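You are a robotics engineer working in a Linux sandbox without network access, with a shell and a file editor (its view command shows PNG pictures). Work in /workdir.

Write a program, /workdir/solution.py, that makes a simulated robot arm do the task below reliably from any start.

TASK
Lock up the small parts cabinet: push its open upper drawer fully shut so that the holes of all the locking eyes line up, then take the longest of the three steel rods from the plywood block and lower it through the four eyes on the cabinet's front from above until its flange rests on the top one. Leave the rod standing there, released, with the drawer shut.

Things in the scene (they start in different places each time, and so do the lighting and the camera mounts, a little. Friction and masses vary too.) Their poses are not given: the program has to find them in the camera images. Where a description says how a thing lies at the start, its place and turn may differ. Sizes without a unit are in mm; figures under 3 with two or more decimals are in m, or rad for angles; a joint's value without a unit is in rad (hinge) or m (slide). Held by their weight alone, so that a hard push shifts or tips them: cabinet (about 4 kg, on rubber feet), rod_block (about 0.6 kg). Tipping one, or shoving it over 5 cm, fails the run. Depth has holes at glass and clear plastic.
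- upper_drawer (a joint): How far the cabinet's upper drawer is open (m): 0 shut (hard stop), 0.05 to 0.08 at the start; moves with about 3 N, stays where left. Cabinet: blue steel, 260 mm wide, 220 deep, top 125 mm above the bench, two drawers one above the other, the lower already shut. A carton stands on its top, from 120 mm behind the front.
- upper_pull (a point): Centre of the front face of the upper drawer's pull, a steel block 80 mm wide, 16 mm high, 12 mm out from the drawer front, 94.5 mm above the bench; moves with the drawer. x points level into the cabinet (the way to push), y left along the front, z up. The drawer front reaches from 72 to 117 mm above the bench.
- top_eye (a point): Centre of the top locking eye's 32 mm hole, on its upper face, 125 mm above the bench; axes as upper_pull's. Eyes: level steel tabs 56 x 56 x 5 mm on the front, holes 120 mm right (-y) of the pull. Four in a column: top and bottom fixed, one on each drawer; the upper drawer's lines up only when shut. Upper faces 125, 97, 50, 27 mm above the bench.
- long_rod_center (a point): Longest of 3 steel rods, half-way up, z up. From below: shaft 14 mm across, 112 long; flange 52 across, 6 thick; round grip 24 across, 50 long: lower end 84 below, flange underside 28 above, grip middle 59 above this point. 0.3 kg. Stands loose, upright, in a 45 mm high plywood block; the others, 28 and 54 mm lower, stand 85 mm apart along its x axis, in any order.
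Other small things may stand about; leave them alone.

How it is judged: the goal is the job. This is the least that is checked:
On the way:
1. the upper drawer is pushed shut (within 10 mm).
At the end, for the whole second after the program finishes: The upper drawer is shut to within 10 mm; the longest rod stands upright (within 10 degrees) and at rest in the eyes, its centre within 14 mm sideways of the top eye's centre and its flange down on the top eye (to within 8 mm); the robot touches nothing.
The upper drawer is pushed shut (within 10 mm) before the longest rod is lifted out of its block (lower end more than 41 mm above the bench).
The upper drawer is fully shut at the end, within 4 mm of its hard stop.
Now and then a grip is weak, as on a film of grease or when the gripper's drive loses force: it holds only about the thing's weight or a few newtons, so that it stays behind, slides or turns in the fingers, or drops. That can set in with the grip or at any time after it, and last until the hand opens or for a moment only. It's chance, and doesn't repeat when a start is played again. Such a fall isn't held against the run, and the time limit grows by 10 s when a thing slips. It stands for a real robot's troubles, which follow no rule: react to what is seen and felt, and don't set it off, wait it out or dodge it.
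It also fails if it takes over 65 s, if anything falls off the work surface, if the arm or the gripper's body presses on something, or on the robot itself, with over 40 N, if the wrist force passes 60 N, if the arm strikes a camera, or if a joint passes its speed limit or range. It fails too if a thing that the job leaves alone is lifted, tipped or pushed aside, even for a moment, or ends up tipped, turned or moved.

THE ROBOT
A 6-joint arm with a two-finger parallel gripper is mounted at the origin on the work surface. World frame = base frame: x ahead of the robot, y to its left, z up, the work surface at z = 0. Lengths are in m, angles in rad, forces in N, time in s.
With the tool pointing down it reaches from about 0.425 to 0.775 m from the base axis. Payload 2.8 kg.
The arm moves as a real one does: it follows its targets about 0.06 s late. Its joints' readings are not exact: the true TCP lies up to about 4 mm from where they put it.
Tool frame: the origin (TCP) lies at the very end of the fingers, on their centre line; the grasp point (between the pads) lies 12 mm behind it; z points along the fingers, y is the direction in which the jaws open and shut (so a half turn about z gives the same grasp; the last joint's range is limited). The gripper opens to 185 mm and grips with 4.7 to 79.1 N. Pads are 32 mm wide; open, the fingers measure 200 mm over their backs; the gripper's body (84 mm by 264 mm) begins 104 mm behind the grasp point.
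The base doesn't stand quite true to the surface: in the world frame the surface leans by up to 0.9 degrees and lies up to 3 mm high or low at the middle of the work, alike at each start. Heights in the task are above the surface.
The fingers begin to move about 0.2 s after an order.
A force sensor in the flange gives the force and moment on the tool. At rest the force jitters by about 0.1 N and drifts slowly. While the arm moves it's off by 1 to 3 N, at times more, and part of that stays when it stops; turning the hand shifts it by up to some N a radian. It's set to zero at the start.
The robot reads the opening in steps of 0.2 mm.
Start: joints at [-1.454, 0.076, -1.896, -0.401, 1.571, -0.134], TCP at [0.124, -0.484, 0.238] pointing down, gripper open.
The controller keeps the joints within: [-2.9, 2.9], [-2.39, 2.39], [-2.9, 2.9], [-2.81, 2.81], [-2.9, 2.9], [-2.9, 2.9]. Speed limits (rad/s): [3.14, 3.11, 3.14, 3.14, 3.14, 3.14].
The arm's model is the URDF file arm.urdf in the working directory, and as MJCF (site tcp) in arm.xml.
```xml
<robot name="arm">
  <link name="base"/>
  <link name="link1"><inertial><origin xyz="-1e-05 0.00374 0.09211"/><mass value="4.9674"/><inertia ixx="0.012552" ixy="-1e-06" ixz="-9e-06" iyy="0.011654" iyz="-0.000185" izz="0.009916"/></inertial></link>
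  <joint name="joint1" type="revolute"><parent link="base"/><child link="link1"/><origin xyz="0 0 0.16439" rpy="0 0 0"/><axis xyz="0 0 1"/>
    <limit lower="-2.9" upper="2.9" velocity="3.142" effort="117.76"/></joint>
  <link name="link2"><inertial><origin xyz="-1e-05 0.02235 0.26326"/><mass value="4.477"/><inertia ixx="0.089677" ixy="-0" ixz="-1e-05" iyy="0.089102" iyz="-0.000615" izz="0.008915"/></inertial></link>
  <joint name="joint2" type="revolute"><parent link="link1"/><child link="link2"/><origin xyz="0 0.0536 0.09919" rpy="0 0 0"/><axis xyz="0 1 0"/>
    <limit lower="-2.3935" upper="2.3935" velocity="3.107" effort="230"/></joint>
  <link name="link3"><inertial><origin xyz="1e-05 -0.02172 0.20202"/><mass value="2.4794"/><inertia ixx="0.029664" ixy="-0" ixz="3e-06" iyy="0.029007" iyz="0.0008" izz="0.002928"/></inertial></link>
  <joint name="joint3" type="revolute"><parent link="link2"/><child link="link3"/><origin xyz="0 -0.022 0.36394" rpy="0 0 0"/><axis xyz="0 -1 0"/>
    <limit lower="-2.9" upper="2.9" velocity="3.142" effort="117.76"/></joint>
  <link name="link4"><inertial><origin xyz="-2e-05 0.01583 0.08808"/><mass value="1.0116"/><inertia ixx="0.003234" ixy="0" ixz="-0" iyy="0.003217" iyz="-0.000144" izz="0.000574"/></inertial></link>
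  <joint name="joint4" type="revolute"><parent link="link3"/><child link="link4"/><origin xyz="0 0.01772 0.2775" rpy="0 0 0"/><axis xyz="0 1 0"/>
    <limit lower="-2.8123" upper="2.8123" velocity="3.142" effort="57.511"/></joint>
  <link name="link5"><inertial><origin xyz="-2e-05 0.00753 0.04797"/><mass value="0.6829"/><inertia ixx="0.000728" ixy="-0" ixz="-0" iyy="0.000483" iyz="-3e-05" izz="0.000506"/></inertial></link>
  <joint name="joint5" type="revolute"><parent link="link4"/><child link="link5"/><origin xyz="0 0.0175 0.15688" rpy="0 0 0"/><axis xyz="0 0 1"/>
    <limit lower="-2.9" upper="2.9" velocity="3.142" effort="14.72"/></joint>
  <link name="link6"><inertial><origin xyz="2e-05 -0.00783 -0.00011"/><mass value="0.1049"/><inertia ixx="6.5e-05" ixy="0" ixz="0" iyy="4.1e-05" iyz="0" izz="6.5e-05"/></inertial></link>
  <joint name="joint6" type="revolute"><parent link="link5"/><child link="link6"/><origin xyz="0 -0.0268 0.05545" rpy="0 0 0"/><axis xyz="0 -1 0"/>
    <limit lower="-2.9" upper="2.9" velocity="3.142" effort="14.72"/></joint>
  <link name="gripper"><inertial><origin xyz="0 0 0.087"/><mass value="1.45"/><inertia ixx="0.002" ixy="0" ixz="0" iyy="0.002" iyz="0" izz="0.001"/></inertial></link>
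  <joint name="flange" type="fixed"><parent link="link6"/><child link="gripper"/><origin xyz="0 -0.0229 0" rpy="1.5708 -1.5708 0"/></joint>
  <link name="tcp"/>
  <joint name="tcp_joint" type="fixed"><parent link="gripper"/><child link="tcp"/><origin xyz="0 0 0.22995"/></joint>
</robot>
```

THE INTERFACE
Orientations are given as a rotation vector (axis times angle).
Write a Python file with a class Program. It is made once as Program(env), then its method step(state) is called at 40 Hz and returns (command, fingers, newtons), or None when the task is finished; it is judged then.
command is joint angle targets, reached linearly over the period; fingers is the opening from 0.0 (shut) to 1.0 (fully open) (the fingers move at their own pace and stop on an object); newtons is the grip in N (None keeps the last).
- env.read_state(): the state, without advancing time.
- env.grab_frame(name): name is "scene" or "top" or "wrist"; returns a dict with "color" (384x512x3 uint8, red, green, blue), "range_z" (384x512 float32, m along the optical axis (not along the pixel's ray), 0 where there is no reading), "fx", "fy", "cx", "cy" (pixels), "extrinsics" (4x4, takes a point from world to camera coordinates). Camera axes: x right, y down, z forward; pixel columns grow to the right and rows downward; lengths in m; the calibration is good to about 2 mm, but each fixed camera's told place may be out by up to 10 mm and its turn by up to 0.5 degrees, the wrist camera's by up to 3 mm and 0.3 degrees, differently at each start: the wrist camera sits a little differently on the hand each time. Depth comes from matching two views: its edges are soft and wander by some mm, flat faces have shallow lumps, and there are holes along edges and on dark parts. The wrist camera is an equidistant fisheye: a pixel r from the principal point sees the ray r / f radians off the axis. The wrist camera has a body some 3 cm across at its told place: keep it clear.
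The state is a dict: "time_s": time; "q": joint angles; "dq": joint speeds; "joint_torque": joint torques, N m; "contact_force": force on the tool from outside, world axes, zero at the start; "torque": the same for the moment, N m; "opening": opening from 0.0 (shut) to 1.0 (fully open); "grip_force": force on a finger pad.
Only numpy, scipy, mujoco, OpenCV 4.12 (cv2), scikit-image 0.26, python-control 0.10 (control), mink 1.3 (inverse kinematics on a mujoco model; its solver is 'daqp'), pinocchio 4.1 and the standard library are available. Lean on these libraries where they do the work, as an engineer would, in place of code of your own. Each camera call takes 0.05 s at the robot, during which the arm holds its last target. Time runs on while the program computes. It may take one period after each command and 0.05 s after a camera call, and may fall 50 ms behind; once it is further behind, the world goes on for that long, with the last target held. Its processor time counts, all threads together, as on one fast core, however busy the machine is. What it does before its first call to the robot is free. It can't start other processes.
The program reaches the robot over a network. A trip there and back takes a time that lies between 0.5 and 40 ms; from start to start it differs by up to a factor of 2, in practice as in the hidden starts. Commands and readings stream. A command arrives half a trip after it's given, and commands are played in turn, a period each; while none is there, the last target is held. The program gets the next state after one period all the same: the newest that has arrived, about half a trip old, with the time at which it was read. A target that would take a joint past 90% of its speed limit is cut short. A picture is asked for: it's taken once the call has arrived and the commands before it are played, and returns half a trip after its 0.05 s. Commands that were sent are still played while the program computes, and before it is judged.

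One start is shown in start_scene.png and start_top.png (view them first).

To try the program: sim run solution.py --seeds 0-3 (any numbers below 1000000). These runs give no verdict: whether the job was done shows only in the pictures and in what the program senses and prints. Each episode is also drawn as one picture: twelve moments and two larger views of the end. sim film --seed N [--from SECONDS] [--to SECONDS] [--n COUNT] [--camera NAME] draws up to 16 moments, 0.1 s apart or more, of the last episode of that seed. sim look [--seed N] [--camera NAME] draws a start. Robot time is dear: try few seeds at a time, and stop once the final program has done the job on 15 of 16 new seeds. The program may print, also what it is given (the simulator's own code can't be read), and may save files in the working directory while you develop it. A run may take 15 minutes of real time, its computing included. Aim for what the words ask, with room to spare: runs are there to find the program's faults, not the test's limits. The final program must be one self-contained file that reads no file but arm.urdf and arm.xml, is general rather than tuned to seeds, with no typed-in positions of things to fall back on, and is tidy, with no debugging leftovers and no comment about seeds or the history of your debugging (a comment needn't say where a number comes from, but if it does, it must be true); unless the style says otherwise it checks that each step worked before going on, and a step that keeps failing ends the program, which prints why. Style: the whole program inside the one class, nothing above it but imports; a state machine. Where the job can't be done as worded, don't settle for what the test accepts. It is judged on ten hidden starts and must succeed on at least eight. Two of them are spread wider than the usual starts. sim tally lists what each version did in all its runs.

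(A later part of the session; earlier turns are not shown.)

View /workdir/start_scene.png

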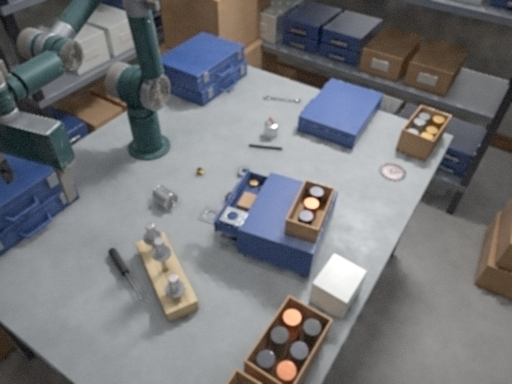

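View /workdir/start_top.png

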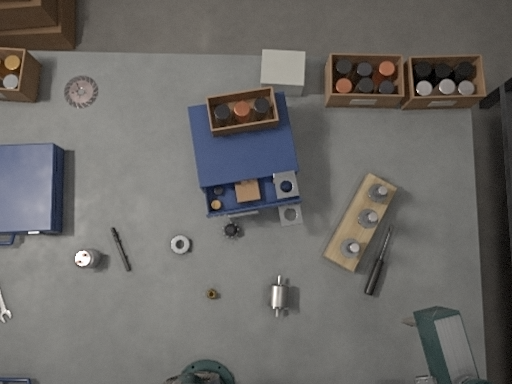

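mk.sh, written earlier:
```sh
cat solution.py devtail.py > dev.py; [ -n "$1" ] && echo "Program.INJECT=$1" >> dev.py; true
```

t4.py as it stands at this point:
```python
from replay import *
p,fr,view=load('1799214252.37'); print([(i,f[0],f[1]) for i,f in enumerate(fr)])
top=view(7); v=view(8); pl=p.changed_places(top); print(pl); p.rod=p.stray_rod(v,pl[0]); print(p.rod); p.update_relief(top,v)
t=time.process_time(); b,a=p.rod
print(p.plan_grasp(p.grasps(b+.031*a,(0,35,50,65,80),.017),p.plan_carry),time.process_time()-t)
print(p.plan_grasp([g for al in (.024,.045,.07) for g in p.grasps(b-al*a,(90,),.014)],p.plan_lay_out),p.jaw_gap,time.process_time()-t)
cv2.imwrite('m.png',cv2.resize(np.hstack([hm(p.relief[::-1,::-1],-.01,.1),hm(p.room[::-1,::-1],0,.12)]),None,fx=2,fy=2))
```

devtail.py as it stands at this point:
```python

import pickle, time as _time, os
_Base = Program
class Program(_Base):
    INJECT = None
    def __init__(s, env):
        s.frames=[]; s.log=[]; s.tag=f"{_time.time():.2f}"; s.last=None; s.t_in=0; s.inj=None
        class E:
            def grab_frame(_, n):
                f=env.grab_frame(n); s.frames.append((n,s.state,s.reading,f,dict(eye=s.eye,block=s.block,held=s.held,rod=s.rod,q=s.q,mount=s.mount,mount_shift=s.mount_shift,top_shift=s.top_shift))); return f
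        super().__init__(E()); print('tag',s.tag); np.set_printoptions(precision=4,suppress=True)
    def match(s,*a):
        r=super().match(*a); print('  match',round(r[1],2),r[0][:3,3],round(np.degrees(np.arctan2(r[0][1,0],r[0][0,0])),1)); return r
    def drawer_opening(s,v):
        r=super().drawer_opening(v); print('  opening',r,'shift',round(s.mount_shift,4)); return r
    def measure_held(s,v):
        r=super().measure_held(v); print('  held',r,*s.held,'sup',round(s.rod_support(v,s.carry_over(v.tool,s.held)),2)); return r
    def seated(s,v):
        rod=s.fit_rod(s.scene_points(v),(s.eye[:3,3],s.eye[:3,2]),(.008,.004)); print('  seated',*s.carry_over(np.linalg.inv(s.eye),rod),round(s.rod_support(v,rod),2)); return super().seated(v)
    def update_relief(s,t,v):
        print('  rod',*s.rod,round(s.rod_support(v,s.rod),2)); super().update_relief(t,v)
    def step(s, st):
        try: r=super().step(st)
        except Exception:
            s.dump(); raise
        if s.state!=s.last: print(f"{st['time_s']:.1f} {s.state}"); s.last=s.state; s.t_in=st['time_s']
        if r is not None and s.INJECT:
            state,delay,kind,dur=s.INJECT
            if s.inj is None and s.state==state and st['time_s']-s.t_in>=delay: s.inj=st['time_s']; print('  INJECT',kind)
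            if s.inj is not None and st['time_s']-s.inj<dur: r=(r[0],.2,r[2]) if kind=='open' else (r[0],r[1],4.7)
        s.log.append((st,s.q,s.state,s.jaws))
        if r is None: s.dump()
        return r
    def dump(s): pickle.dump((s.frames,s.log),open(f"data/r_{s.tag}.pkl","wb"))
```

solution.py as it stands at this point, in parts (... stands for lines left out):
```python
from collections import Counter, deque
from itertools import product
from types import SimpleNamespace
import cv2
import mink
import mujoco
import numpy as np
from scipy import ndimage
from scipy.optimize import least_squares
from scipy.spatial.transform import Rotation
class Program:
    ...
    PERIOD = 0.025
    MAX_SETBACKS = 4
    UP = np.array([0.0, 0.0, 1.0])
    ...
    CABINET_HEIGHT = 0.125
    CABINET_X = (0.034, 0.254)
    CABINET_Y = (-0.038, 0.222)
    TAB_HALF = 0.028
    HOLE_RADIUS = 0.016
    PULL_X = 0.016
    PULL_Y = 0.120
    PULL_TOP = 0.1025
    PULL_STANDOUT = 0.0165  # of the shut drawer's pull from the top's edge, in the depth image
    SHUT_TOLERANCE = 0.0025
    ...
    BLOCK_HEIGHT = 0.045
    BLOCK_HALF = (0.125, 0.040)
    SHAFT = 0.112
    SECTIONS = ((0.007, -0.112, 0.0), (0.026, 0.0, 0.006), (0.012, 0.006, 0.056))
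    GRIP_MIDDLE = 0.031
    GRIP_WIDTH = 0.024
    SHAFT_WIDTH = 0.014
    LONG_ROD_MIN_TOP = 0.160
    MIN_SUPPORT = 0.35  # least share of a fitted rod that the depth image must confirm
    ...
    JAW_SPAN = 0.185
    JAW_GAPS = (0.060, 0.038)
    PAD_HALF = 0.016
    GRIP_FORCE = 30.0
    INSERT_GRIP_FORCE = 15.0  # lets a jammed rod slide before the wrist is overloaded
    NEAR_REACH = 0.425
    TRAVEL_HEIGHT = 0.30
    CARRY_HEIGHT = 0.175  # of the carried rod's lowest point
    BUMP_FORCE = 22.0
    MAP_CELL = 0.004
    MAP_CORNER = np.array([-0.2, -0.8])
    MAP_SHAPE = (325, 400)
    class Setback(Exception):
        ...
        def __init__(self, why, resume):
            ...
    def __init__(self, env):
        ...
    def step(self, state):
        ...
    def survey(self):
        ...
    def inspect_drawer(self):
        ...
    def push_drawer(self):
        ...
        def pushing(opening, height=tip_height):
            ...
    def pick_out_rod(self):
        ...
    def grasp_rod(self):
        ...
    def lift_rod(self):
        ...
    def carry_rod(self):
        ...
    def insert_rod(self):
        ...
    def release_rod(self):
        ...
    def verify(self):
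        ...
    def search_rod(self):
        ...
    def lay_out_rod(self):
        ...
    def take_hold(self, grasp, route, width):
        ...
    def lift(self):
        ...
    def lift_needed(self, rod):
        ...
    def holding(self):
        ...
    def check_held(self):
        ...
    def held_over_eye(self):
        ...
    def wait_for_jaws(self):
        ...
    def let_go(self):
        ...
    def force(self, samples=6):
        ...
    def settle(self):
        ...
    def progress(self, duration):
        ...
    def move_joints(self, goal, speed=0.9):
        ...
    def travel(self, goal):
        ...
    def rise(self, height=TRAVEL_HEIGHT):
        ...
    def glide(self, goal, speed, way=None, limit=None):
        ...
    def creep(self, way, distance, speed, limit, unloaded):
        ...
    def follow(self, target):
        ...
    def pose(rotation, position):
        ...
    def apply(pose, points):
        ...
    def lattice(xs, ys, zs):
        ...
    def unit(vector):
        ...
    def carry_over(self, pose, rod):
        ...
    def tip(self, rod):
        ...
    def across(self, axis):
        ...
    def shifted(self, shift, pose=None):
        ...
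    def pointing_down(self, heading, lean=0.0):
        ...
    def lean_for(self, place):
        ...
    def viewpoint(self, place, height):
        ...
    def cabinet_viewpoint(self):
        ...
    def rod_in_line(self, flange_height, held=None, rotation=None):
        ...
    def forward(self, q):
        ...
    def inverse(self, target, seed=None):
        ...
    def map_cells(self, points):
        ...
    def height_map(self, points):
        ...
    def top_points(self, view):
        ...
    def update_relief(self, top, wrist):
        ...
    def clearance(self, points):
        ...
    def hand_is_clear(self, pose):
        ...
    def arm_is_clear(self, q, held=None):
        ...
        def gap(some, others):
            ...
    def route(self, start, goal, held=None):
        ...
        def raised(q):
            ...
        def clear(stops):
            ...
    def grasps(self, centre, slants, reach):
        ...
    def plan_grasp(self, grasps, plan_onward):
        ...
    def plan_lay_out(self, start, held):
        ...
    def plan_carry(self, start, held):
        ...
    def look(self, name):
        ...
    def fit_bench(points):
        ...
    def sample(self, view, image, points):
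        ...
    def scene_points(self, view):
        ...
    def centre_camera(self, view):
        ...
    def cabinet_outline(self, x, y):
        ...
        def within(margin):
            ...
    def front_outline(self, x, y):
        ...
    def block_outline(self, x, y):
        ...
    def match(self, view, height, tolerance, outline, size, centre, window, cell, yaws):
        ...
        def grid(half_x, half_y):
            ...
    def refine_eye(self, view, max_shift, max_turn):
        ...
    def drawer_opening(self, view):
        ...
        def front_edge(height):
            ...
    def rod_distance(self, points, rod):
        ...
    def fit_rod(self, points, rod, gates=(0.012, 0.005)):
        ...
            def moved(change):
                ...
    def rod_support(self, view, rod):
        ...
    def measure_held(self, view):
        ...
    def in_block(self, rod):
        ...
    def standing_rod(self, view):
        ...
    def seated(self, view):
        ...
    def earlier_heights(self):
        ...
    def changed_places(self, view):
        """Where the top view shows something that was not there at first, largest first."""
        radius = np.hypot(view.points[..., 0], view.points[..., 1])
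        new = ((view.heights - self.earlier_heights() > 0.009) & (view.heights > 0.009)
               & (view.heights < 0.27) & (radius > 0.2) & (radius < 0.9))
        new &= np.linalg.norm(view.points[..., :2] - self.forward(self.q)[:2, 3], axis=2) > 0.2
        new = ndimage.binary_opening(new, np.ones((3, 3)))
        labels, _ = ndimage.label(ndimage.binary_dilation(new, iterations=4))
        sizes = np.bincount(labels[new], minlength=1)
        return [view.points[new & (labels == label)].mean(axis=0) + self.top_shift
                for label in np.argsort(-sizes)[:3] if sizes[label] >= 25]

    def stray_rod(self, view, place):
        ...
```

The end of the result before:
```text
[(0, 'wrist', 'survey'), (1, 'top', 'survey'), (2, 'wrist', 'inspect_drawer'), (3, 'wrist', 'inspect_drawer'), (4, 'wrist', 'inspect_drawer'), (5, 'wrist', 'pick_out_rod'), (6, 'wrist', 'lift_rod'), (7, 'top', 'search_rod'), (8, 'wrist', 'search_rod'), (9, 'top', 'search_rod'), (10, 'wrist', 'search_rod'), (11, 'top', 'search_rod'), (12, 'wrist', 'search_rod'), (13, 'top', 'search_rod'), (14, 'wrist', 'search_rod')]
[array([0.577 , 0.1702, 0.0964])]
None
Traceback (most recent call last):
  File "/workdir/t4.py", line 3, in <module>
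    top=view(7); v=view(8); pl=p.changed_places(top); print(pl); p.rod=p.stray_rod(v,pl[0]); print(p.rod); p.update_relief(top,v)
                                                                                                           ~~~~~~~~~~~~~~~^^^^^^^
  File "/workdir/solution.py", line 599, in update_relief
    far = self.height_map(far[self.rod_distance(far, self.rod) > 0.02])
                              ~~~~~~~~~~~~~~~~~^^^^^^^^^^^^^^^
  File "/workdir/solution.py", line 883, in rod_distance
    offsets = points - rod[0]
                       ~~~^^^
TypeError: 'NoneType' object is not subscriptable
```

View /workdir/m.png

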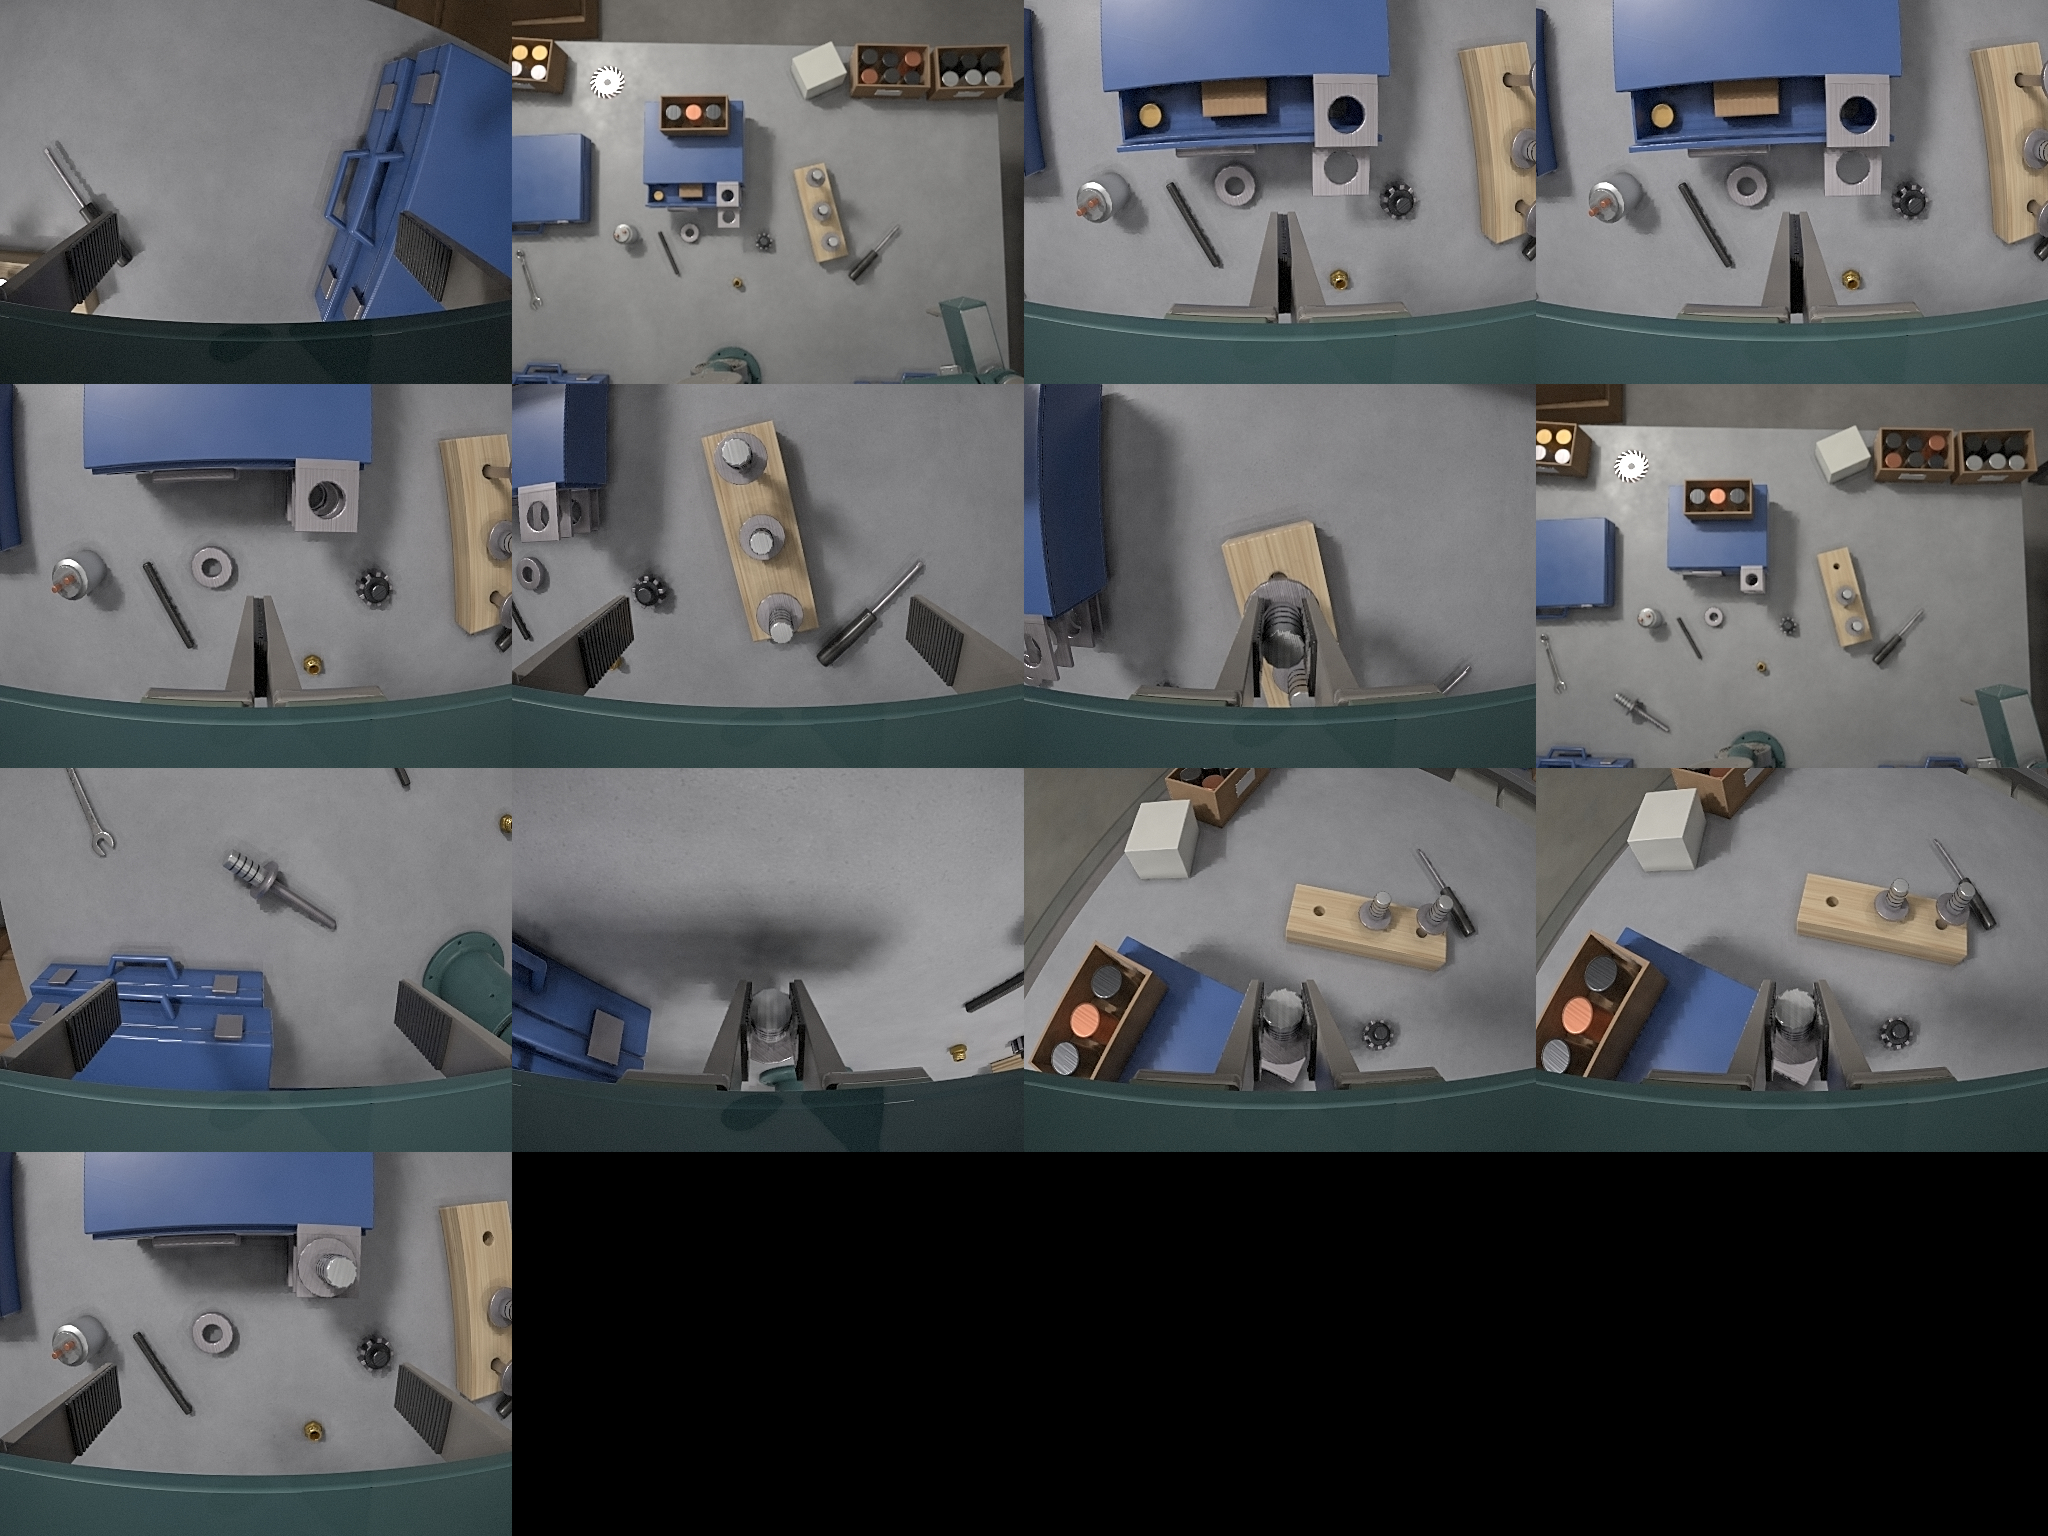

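```bash
cd /workdir; python - <<'E'
s=open('solution.py').read()
a="        new = ndimage.binary_opening(new"
s=s.replace(a,"""        x, y, _ = np.moveaxis(self.apply(np.linalg.inv(self.eye), view.points + self.top_shift), 2, 0)
        drawer_front = (x > 0.0) & (x < 0.05) & (y > self.CABINET_Y[0]) & (y < self.CABINET_Y[1])
        new &= ~drawer_front | (view.heights > self.CABINET_HEIGHT + 0.005)
"""+a)
open('solution.py','w').write(s)
E
sed -i 's/v=view(8); pl=p.changed_places(top);/pl=p.changed_places(top); v=view(8);/' t4.py; export OMP_NUM_THREADS=1 OPENBLAS_NUM_THREADS=1; python t4.py; wc solution.py; grep -n "    def " solution.py | awk '{print $3}' | cut -d'(' -f1| sort | uniq -d
```

View /workdir/m.png

```text
[(0, 'wrist', 'survey'), (1, 'top', 'survey'), (2, 'wrist', 'inspect_drawer'), (3, 'wrist', 'inspect_drawer'), (4, 'wrist', 'inspect_drawer'), (5, 'wrist', 'pick_out_rod'), (6, 'wrist', 'lift_rod'), (7, 'top', 'search_rod'), (8, 'wrist', 'search_rod'), (9, 'top', 'search_rod'), (10, 'wrist', 'search_rod'), (11, 'top', 'search_rod'), (12, 'wrist', 'search_rod'), (13, 'top', 'search_rod'), (14, 'wrist', 'search_rod')]
[array([ 0.3871, -0.1286,  0.0216])]
(array([ 0.3865, -0.1075,  0.021 ]), array([-0.0926,  0.9651, -0.2451]))
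None 0.015676648999999987
(array([[ 0.0926, -0.9954,  0.0234,  0.389 ],
       [-0.9651, -0.0955, -0.244 , -0.1331],
       [ 0.2451, -0.    , -0.9695,  0.0172],
       [ 0.    ,  0.    ,  0.    ,  1.    ]]), [array([-0.3059,  0.3817, -2.6459, -1.5553,  1.3432,  1.158 ])]) 0.06 0.05660542700000004
 1020  5479 50888 solution.py
__init__
```

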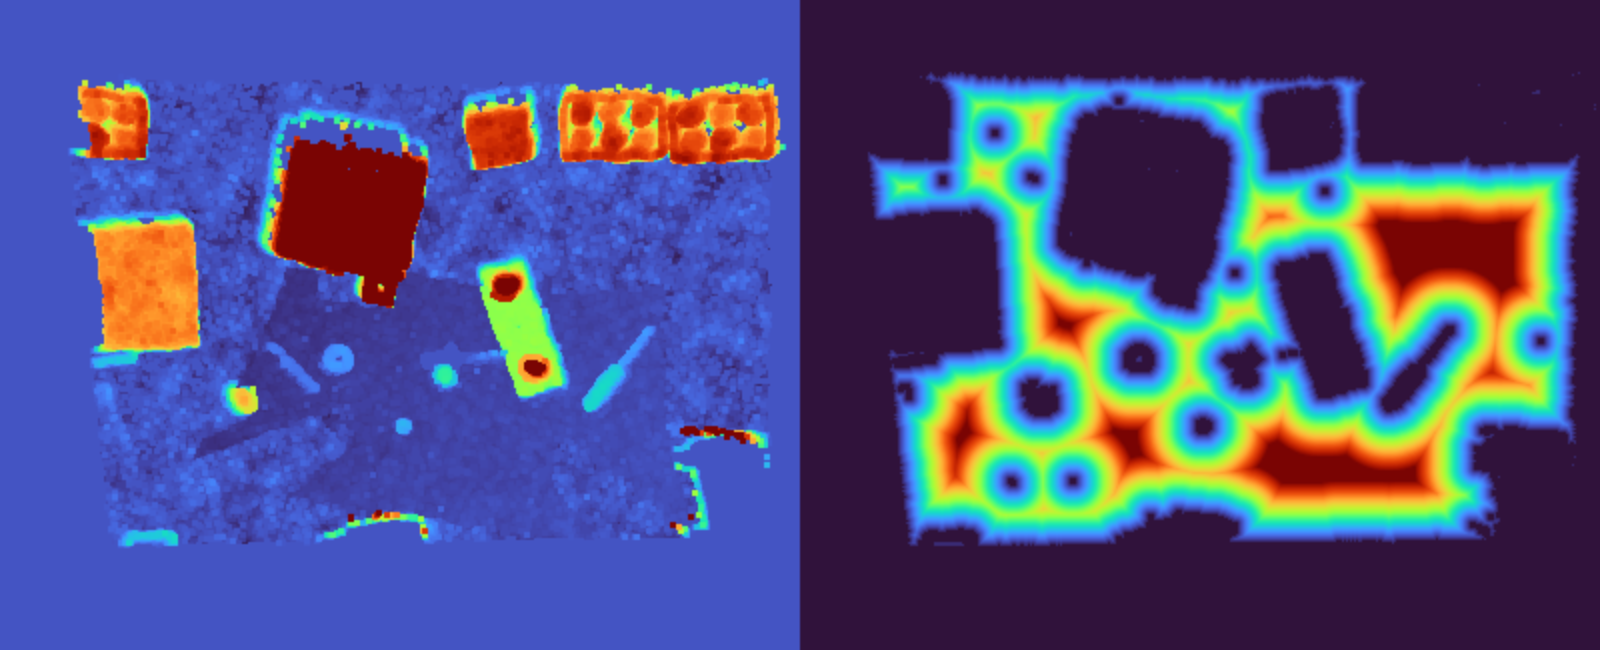

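```bash
cd /workdir; sed -i "s/^    def match(s,\*a):/    def _match(s,*a):/; s/^    def seated(s,v):/    def seated(s,v):\n        if s.state!='verify': return super().seated(v)/" devtail.py; sh mk.sh "('carry_rod',0.72,'open',0.4)"; sim run dev.py --seeds 4; sh mk.sh "('carry_rod',0.2,'open',0.4)"; sim run dev.py --seeds 5-7
```

```text
seed 4: ran (38.74 s, 2.38 s of it while the program computed)
  peaks (forces smoothed over 0.04 s; joint_speed as a share of its limit): {'wrist_N': 19.28, 'joint_speed': 0.54}
  printed:
    tag 1799214482.18
    0.0 survey
    0.7 inspect_drawer
      opening 0.06932172305777108 shift 0.0002
    2.7 push_drawer
    8.3 inspect_drawer
      opening 6.070818688821977e-06 shift 0.0002
    9.1 pick_out_rod
      rod [ 0.4419 -0.2372  0.1139] [0.0156 0.0061 0.9999] 0.87
    10.6 grasp_rod
    13.9 lift_rod
      held True [ 0.0015 -0.0007  0.0154] [-0.0373 -0.0053 -0.9993] sup 0.75
    15.8 carry_rod
      INJECT open
    carry_rod: the rod has dropped out of the fingers; going to search_rod
    17.4 search_rod
    search_rod: cannot find the rod; going to search_rod
    search_rod: cannot find the rod; going to search_rod
    search_rod: cannot find the rod; going to search_rod
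    Giving up in search_rod: cannot find the rod
seed 4 drawn, picture: /workdir/pics/film_11_4.png
1 run
seed 5: ran (41.73 s, 0.8 s of it while the program computed)
  peaks (forces smoothed over 0.04 s; joint_speed as a share of its limit): {'wrist_N': 16.64, 'joint_speed': 0.54}
  printed:
    tag 1799214563.23
    0.0 survey
    0.8 inspect_drawer
      opening 0.05131986350268357 shift -0.0005
    2.9 push_drawer
    7.7 inspect_drawer
      opening 0.002085781814778212 shift -0.0005
    8.5 pick_out_rod
      rod [ 0.535  -0.3562  0.1163] [-0.0132  0.0052  0.9999] 0.71
    10.3 grasp_rod
    13.6 lift_rod
      held True [ 0.0016 -0.0009  0.0136] [-0.0278  0.0294 -0.9992] sup 0.72
    15.6 carry_rod
      INJECT open
    carry_rod: the rod has dropped out of the fingers; going to search_rod
    17.6 search_rod
      rod [ 0.6375 -0.054   0.0216] [-0.2708 -0.9464  0.1761] 0.82
    21.6 grasp_rod
    26.3 lift_rod
      held True [0.0161 0.     0.0114] [-0.5687 -0.0004 -0.8226] sup 0.83
    28.3 carry_rod
    31.6 insert_rod
      held True [ 0.0163 -0.0001  0.0113] [-0.5728  0.0044 -0.8197] sup 0.81
      held True [ 0.0162 -0.0001  0.0112] [-0.572  -0.0012 -0.8203] sup 0.8
    36.8 release_rod
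    37.8 verify
      seated [ 0.0018  0.0035 -0.0002] [0.0031 0.0053 1.    ] 0.73
      opening -0.00019314400882596006 shift -0.0005
    The drawer is shut and the rod stands in the eyes.
seed 6: ran (41.13 s, 0.88 s of it while the program computed)
  peaks (forces smoothed over 0.04 s; joint_speed as a share of its limit): {'wrist_N': 19.77, 'joint_speed': 0.54}
  printed:
    tag 1799214563.26
    0.0 survey
    0.8 inspect_drawer
      opening 0.07960491065000676 shift -0.0002
    2.8 push_drawer
    8.7 inspect_drawer
      opening 6.363074332917107e-05 shift -0.0002
    9.6 pick_out_rod
      rod [ 0.3947 -0.1885  0.1199] [-0.0454  0.0144  0.9989] 0.88
    11.0 grasp_rod
    14.3 lift_rod
      held True [0.0022 0.     0.0137] [-0.0734 -0.0138 -0.9972] sup 0.72
    16.3 carry_rod
      INJECT open
    carry_rod: the rod has dropped out of the fingers; going to search_rod
    17.9 search_rod
      rod [ 0.5317 -0.067   0.0269] [0.7589 0.6317 0.1582] 0.69
    21.5 grasp_rod
    26.5 lift_rod
      held True [ 0.0272  0.0001 -0.0082] [-0.984  0.006 -0.178] sup 0.95
    28.5 carry_rod
    31.4 insert_rod
      held True [ 0.0269 -0.     -0.0085] [-0.9848  0.0049 -0.1737] sup 0.76
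      held True [ 0.0269  0.0002 -0.0085] [-0.9846  0.0045 -0.1745] sup 0.76
    36.4 release_rod
    37.3 verify
      seated [ 0.003   0.0006 -0.0001] [ 0.0064 -0.0024  1.    ] 0.96
      opening 0.00054279632026423 shift -0.0002
    The drawer is shut and the rod stands in the eyes.
seed 7: ran (38.07 s, 2.32 s of it while the program computed)
  peaks (forces smoothed over 0.04 s; joint_speed as a share of its limit): {'wrist_N': 17.71, 'joint_speed': 0.54}
  printed:
    tag 1799214563.74
    0.0 survey
    0.7 inspect_drawer
      opening 0.058716853439101005 shift 0.0011
    2.6 push_drawer
    8.0 inspect_drawer
      opening 0.0008811315722937058 shift 0.0011
    8.8 pick_out_rod
      rod [ 0.367 -0.423  0.121] [-0.0469 -0.0136  0.9988] 0.84
    10.5 grasp_rod
    13.8 lift_rod
      held True [ 0.0028 -0.0008  0.0139] [-0.0426  0.0144 -0.999 ] sup 0.76
    15.7 carry_rod
      INJECT open
    carry_rod: the rod has dropped out of the fingers; going to search_rod
    17.8 search_rod
    search_rod: cannot find the rod; going to search_rod
    search_rod: cannot find the rod; going to search_rod
    search_rod: cannot find the rod; going to search_rod
    Giving up in search_rod: cannot find the rod
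seed 5 drawn, picture: /workdir/pics/film_14_5.png
seed 6 drawn, picture: /workdir/pics/film_14_6.png
seed 7 drawn, picture: /workdir/pics/film_14_7.png
3 run
```

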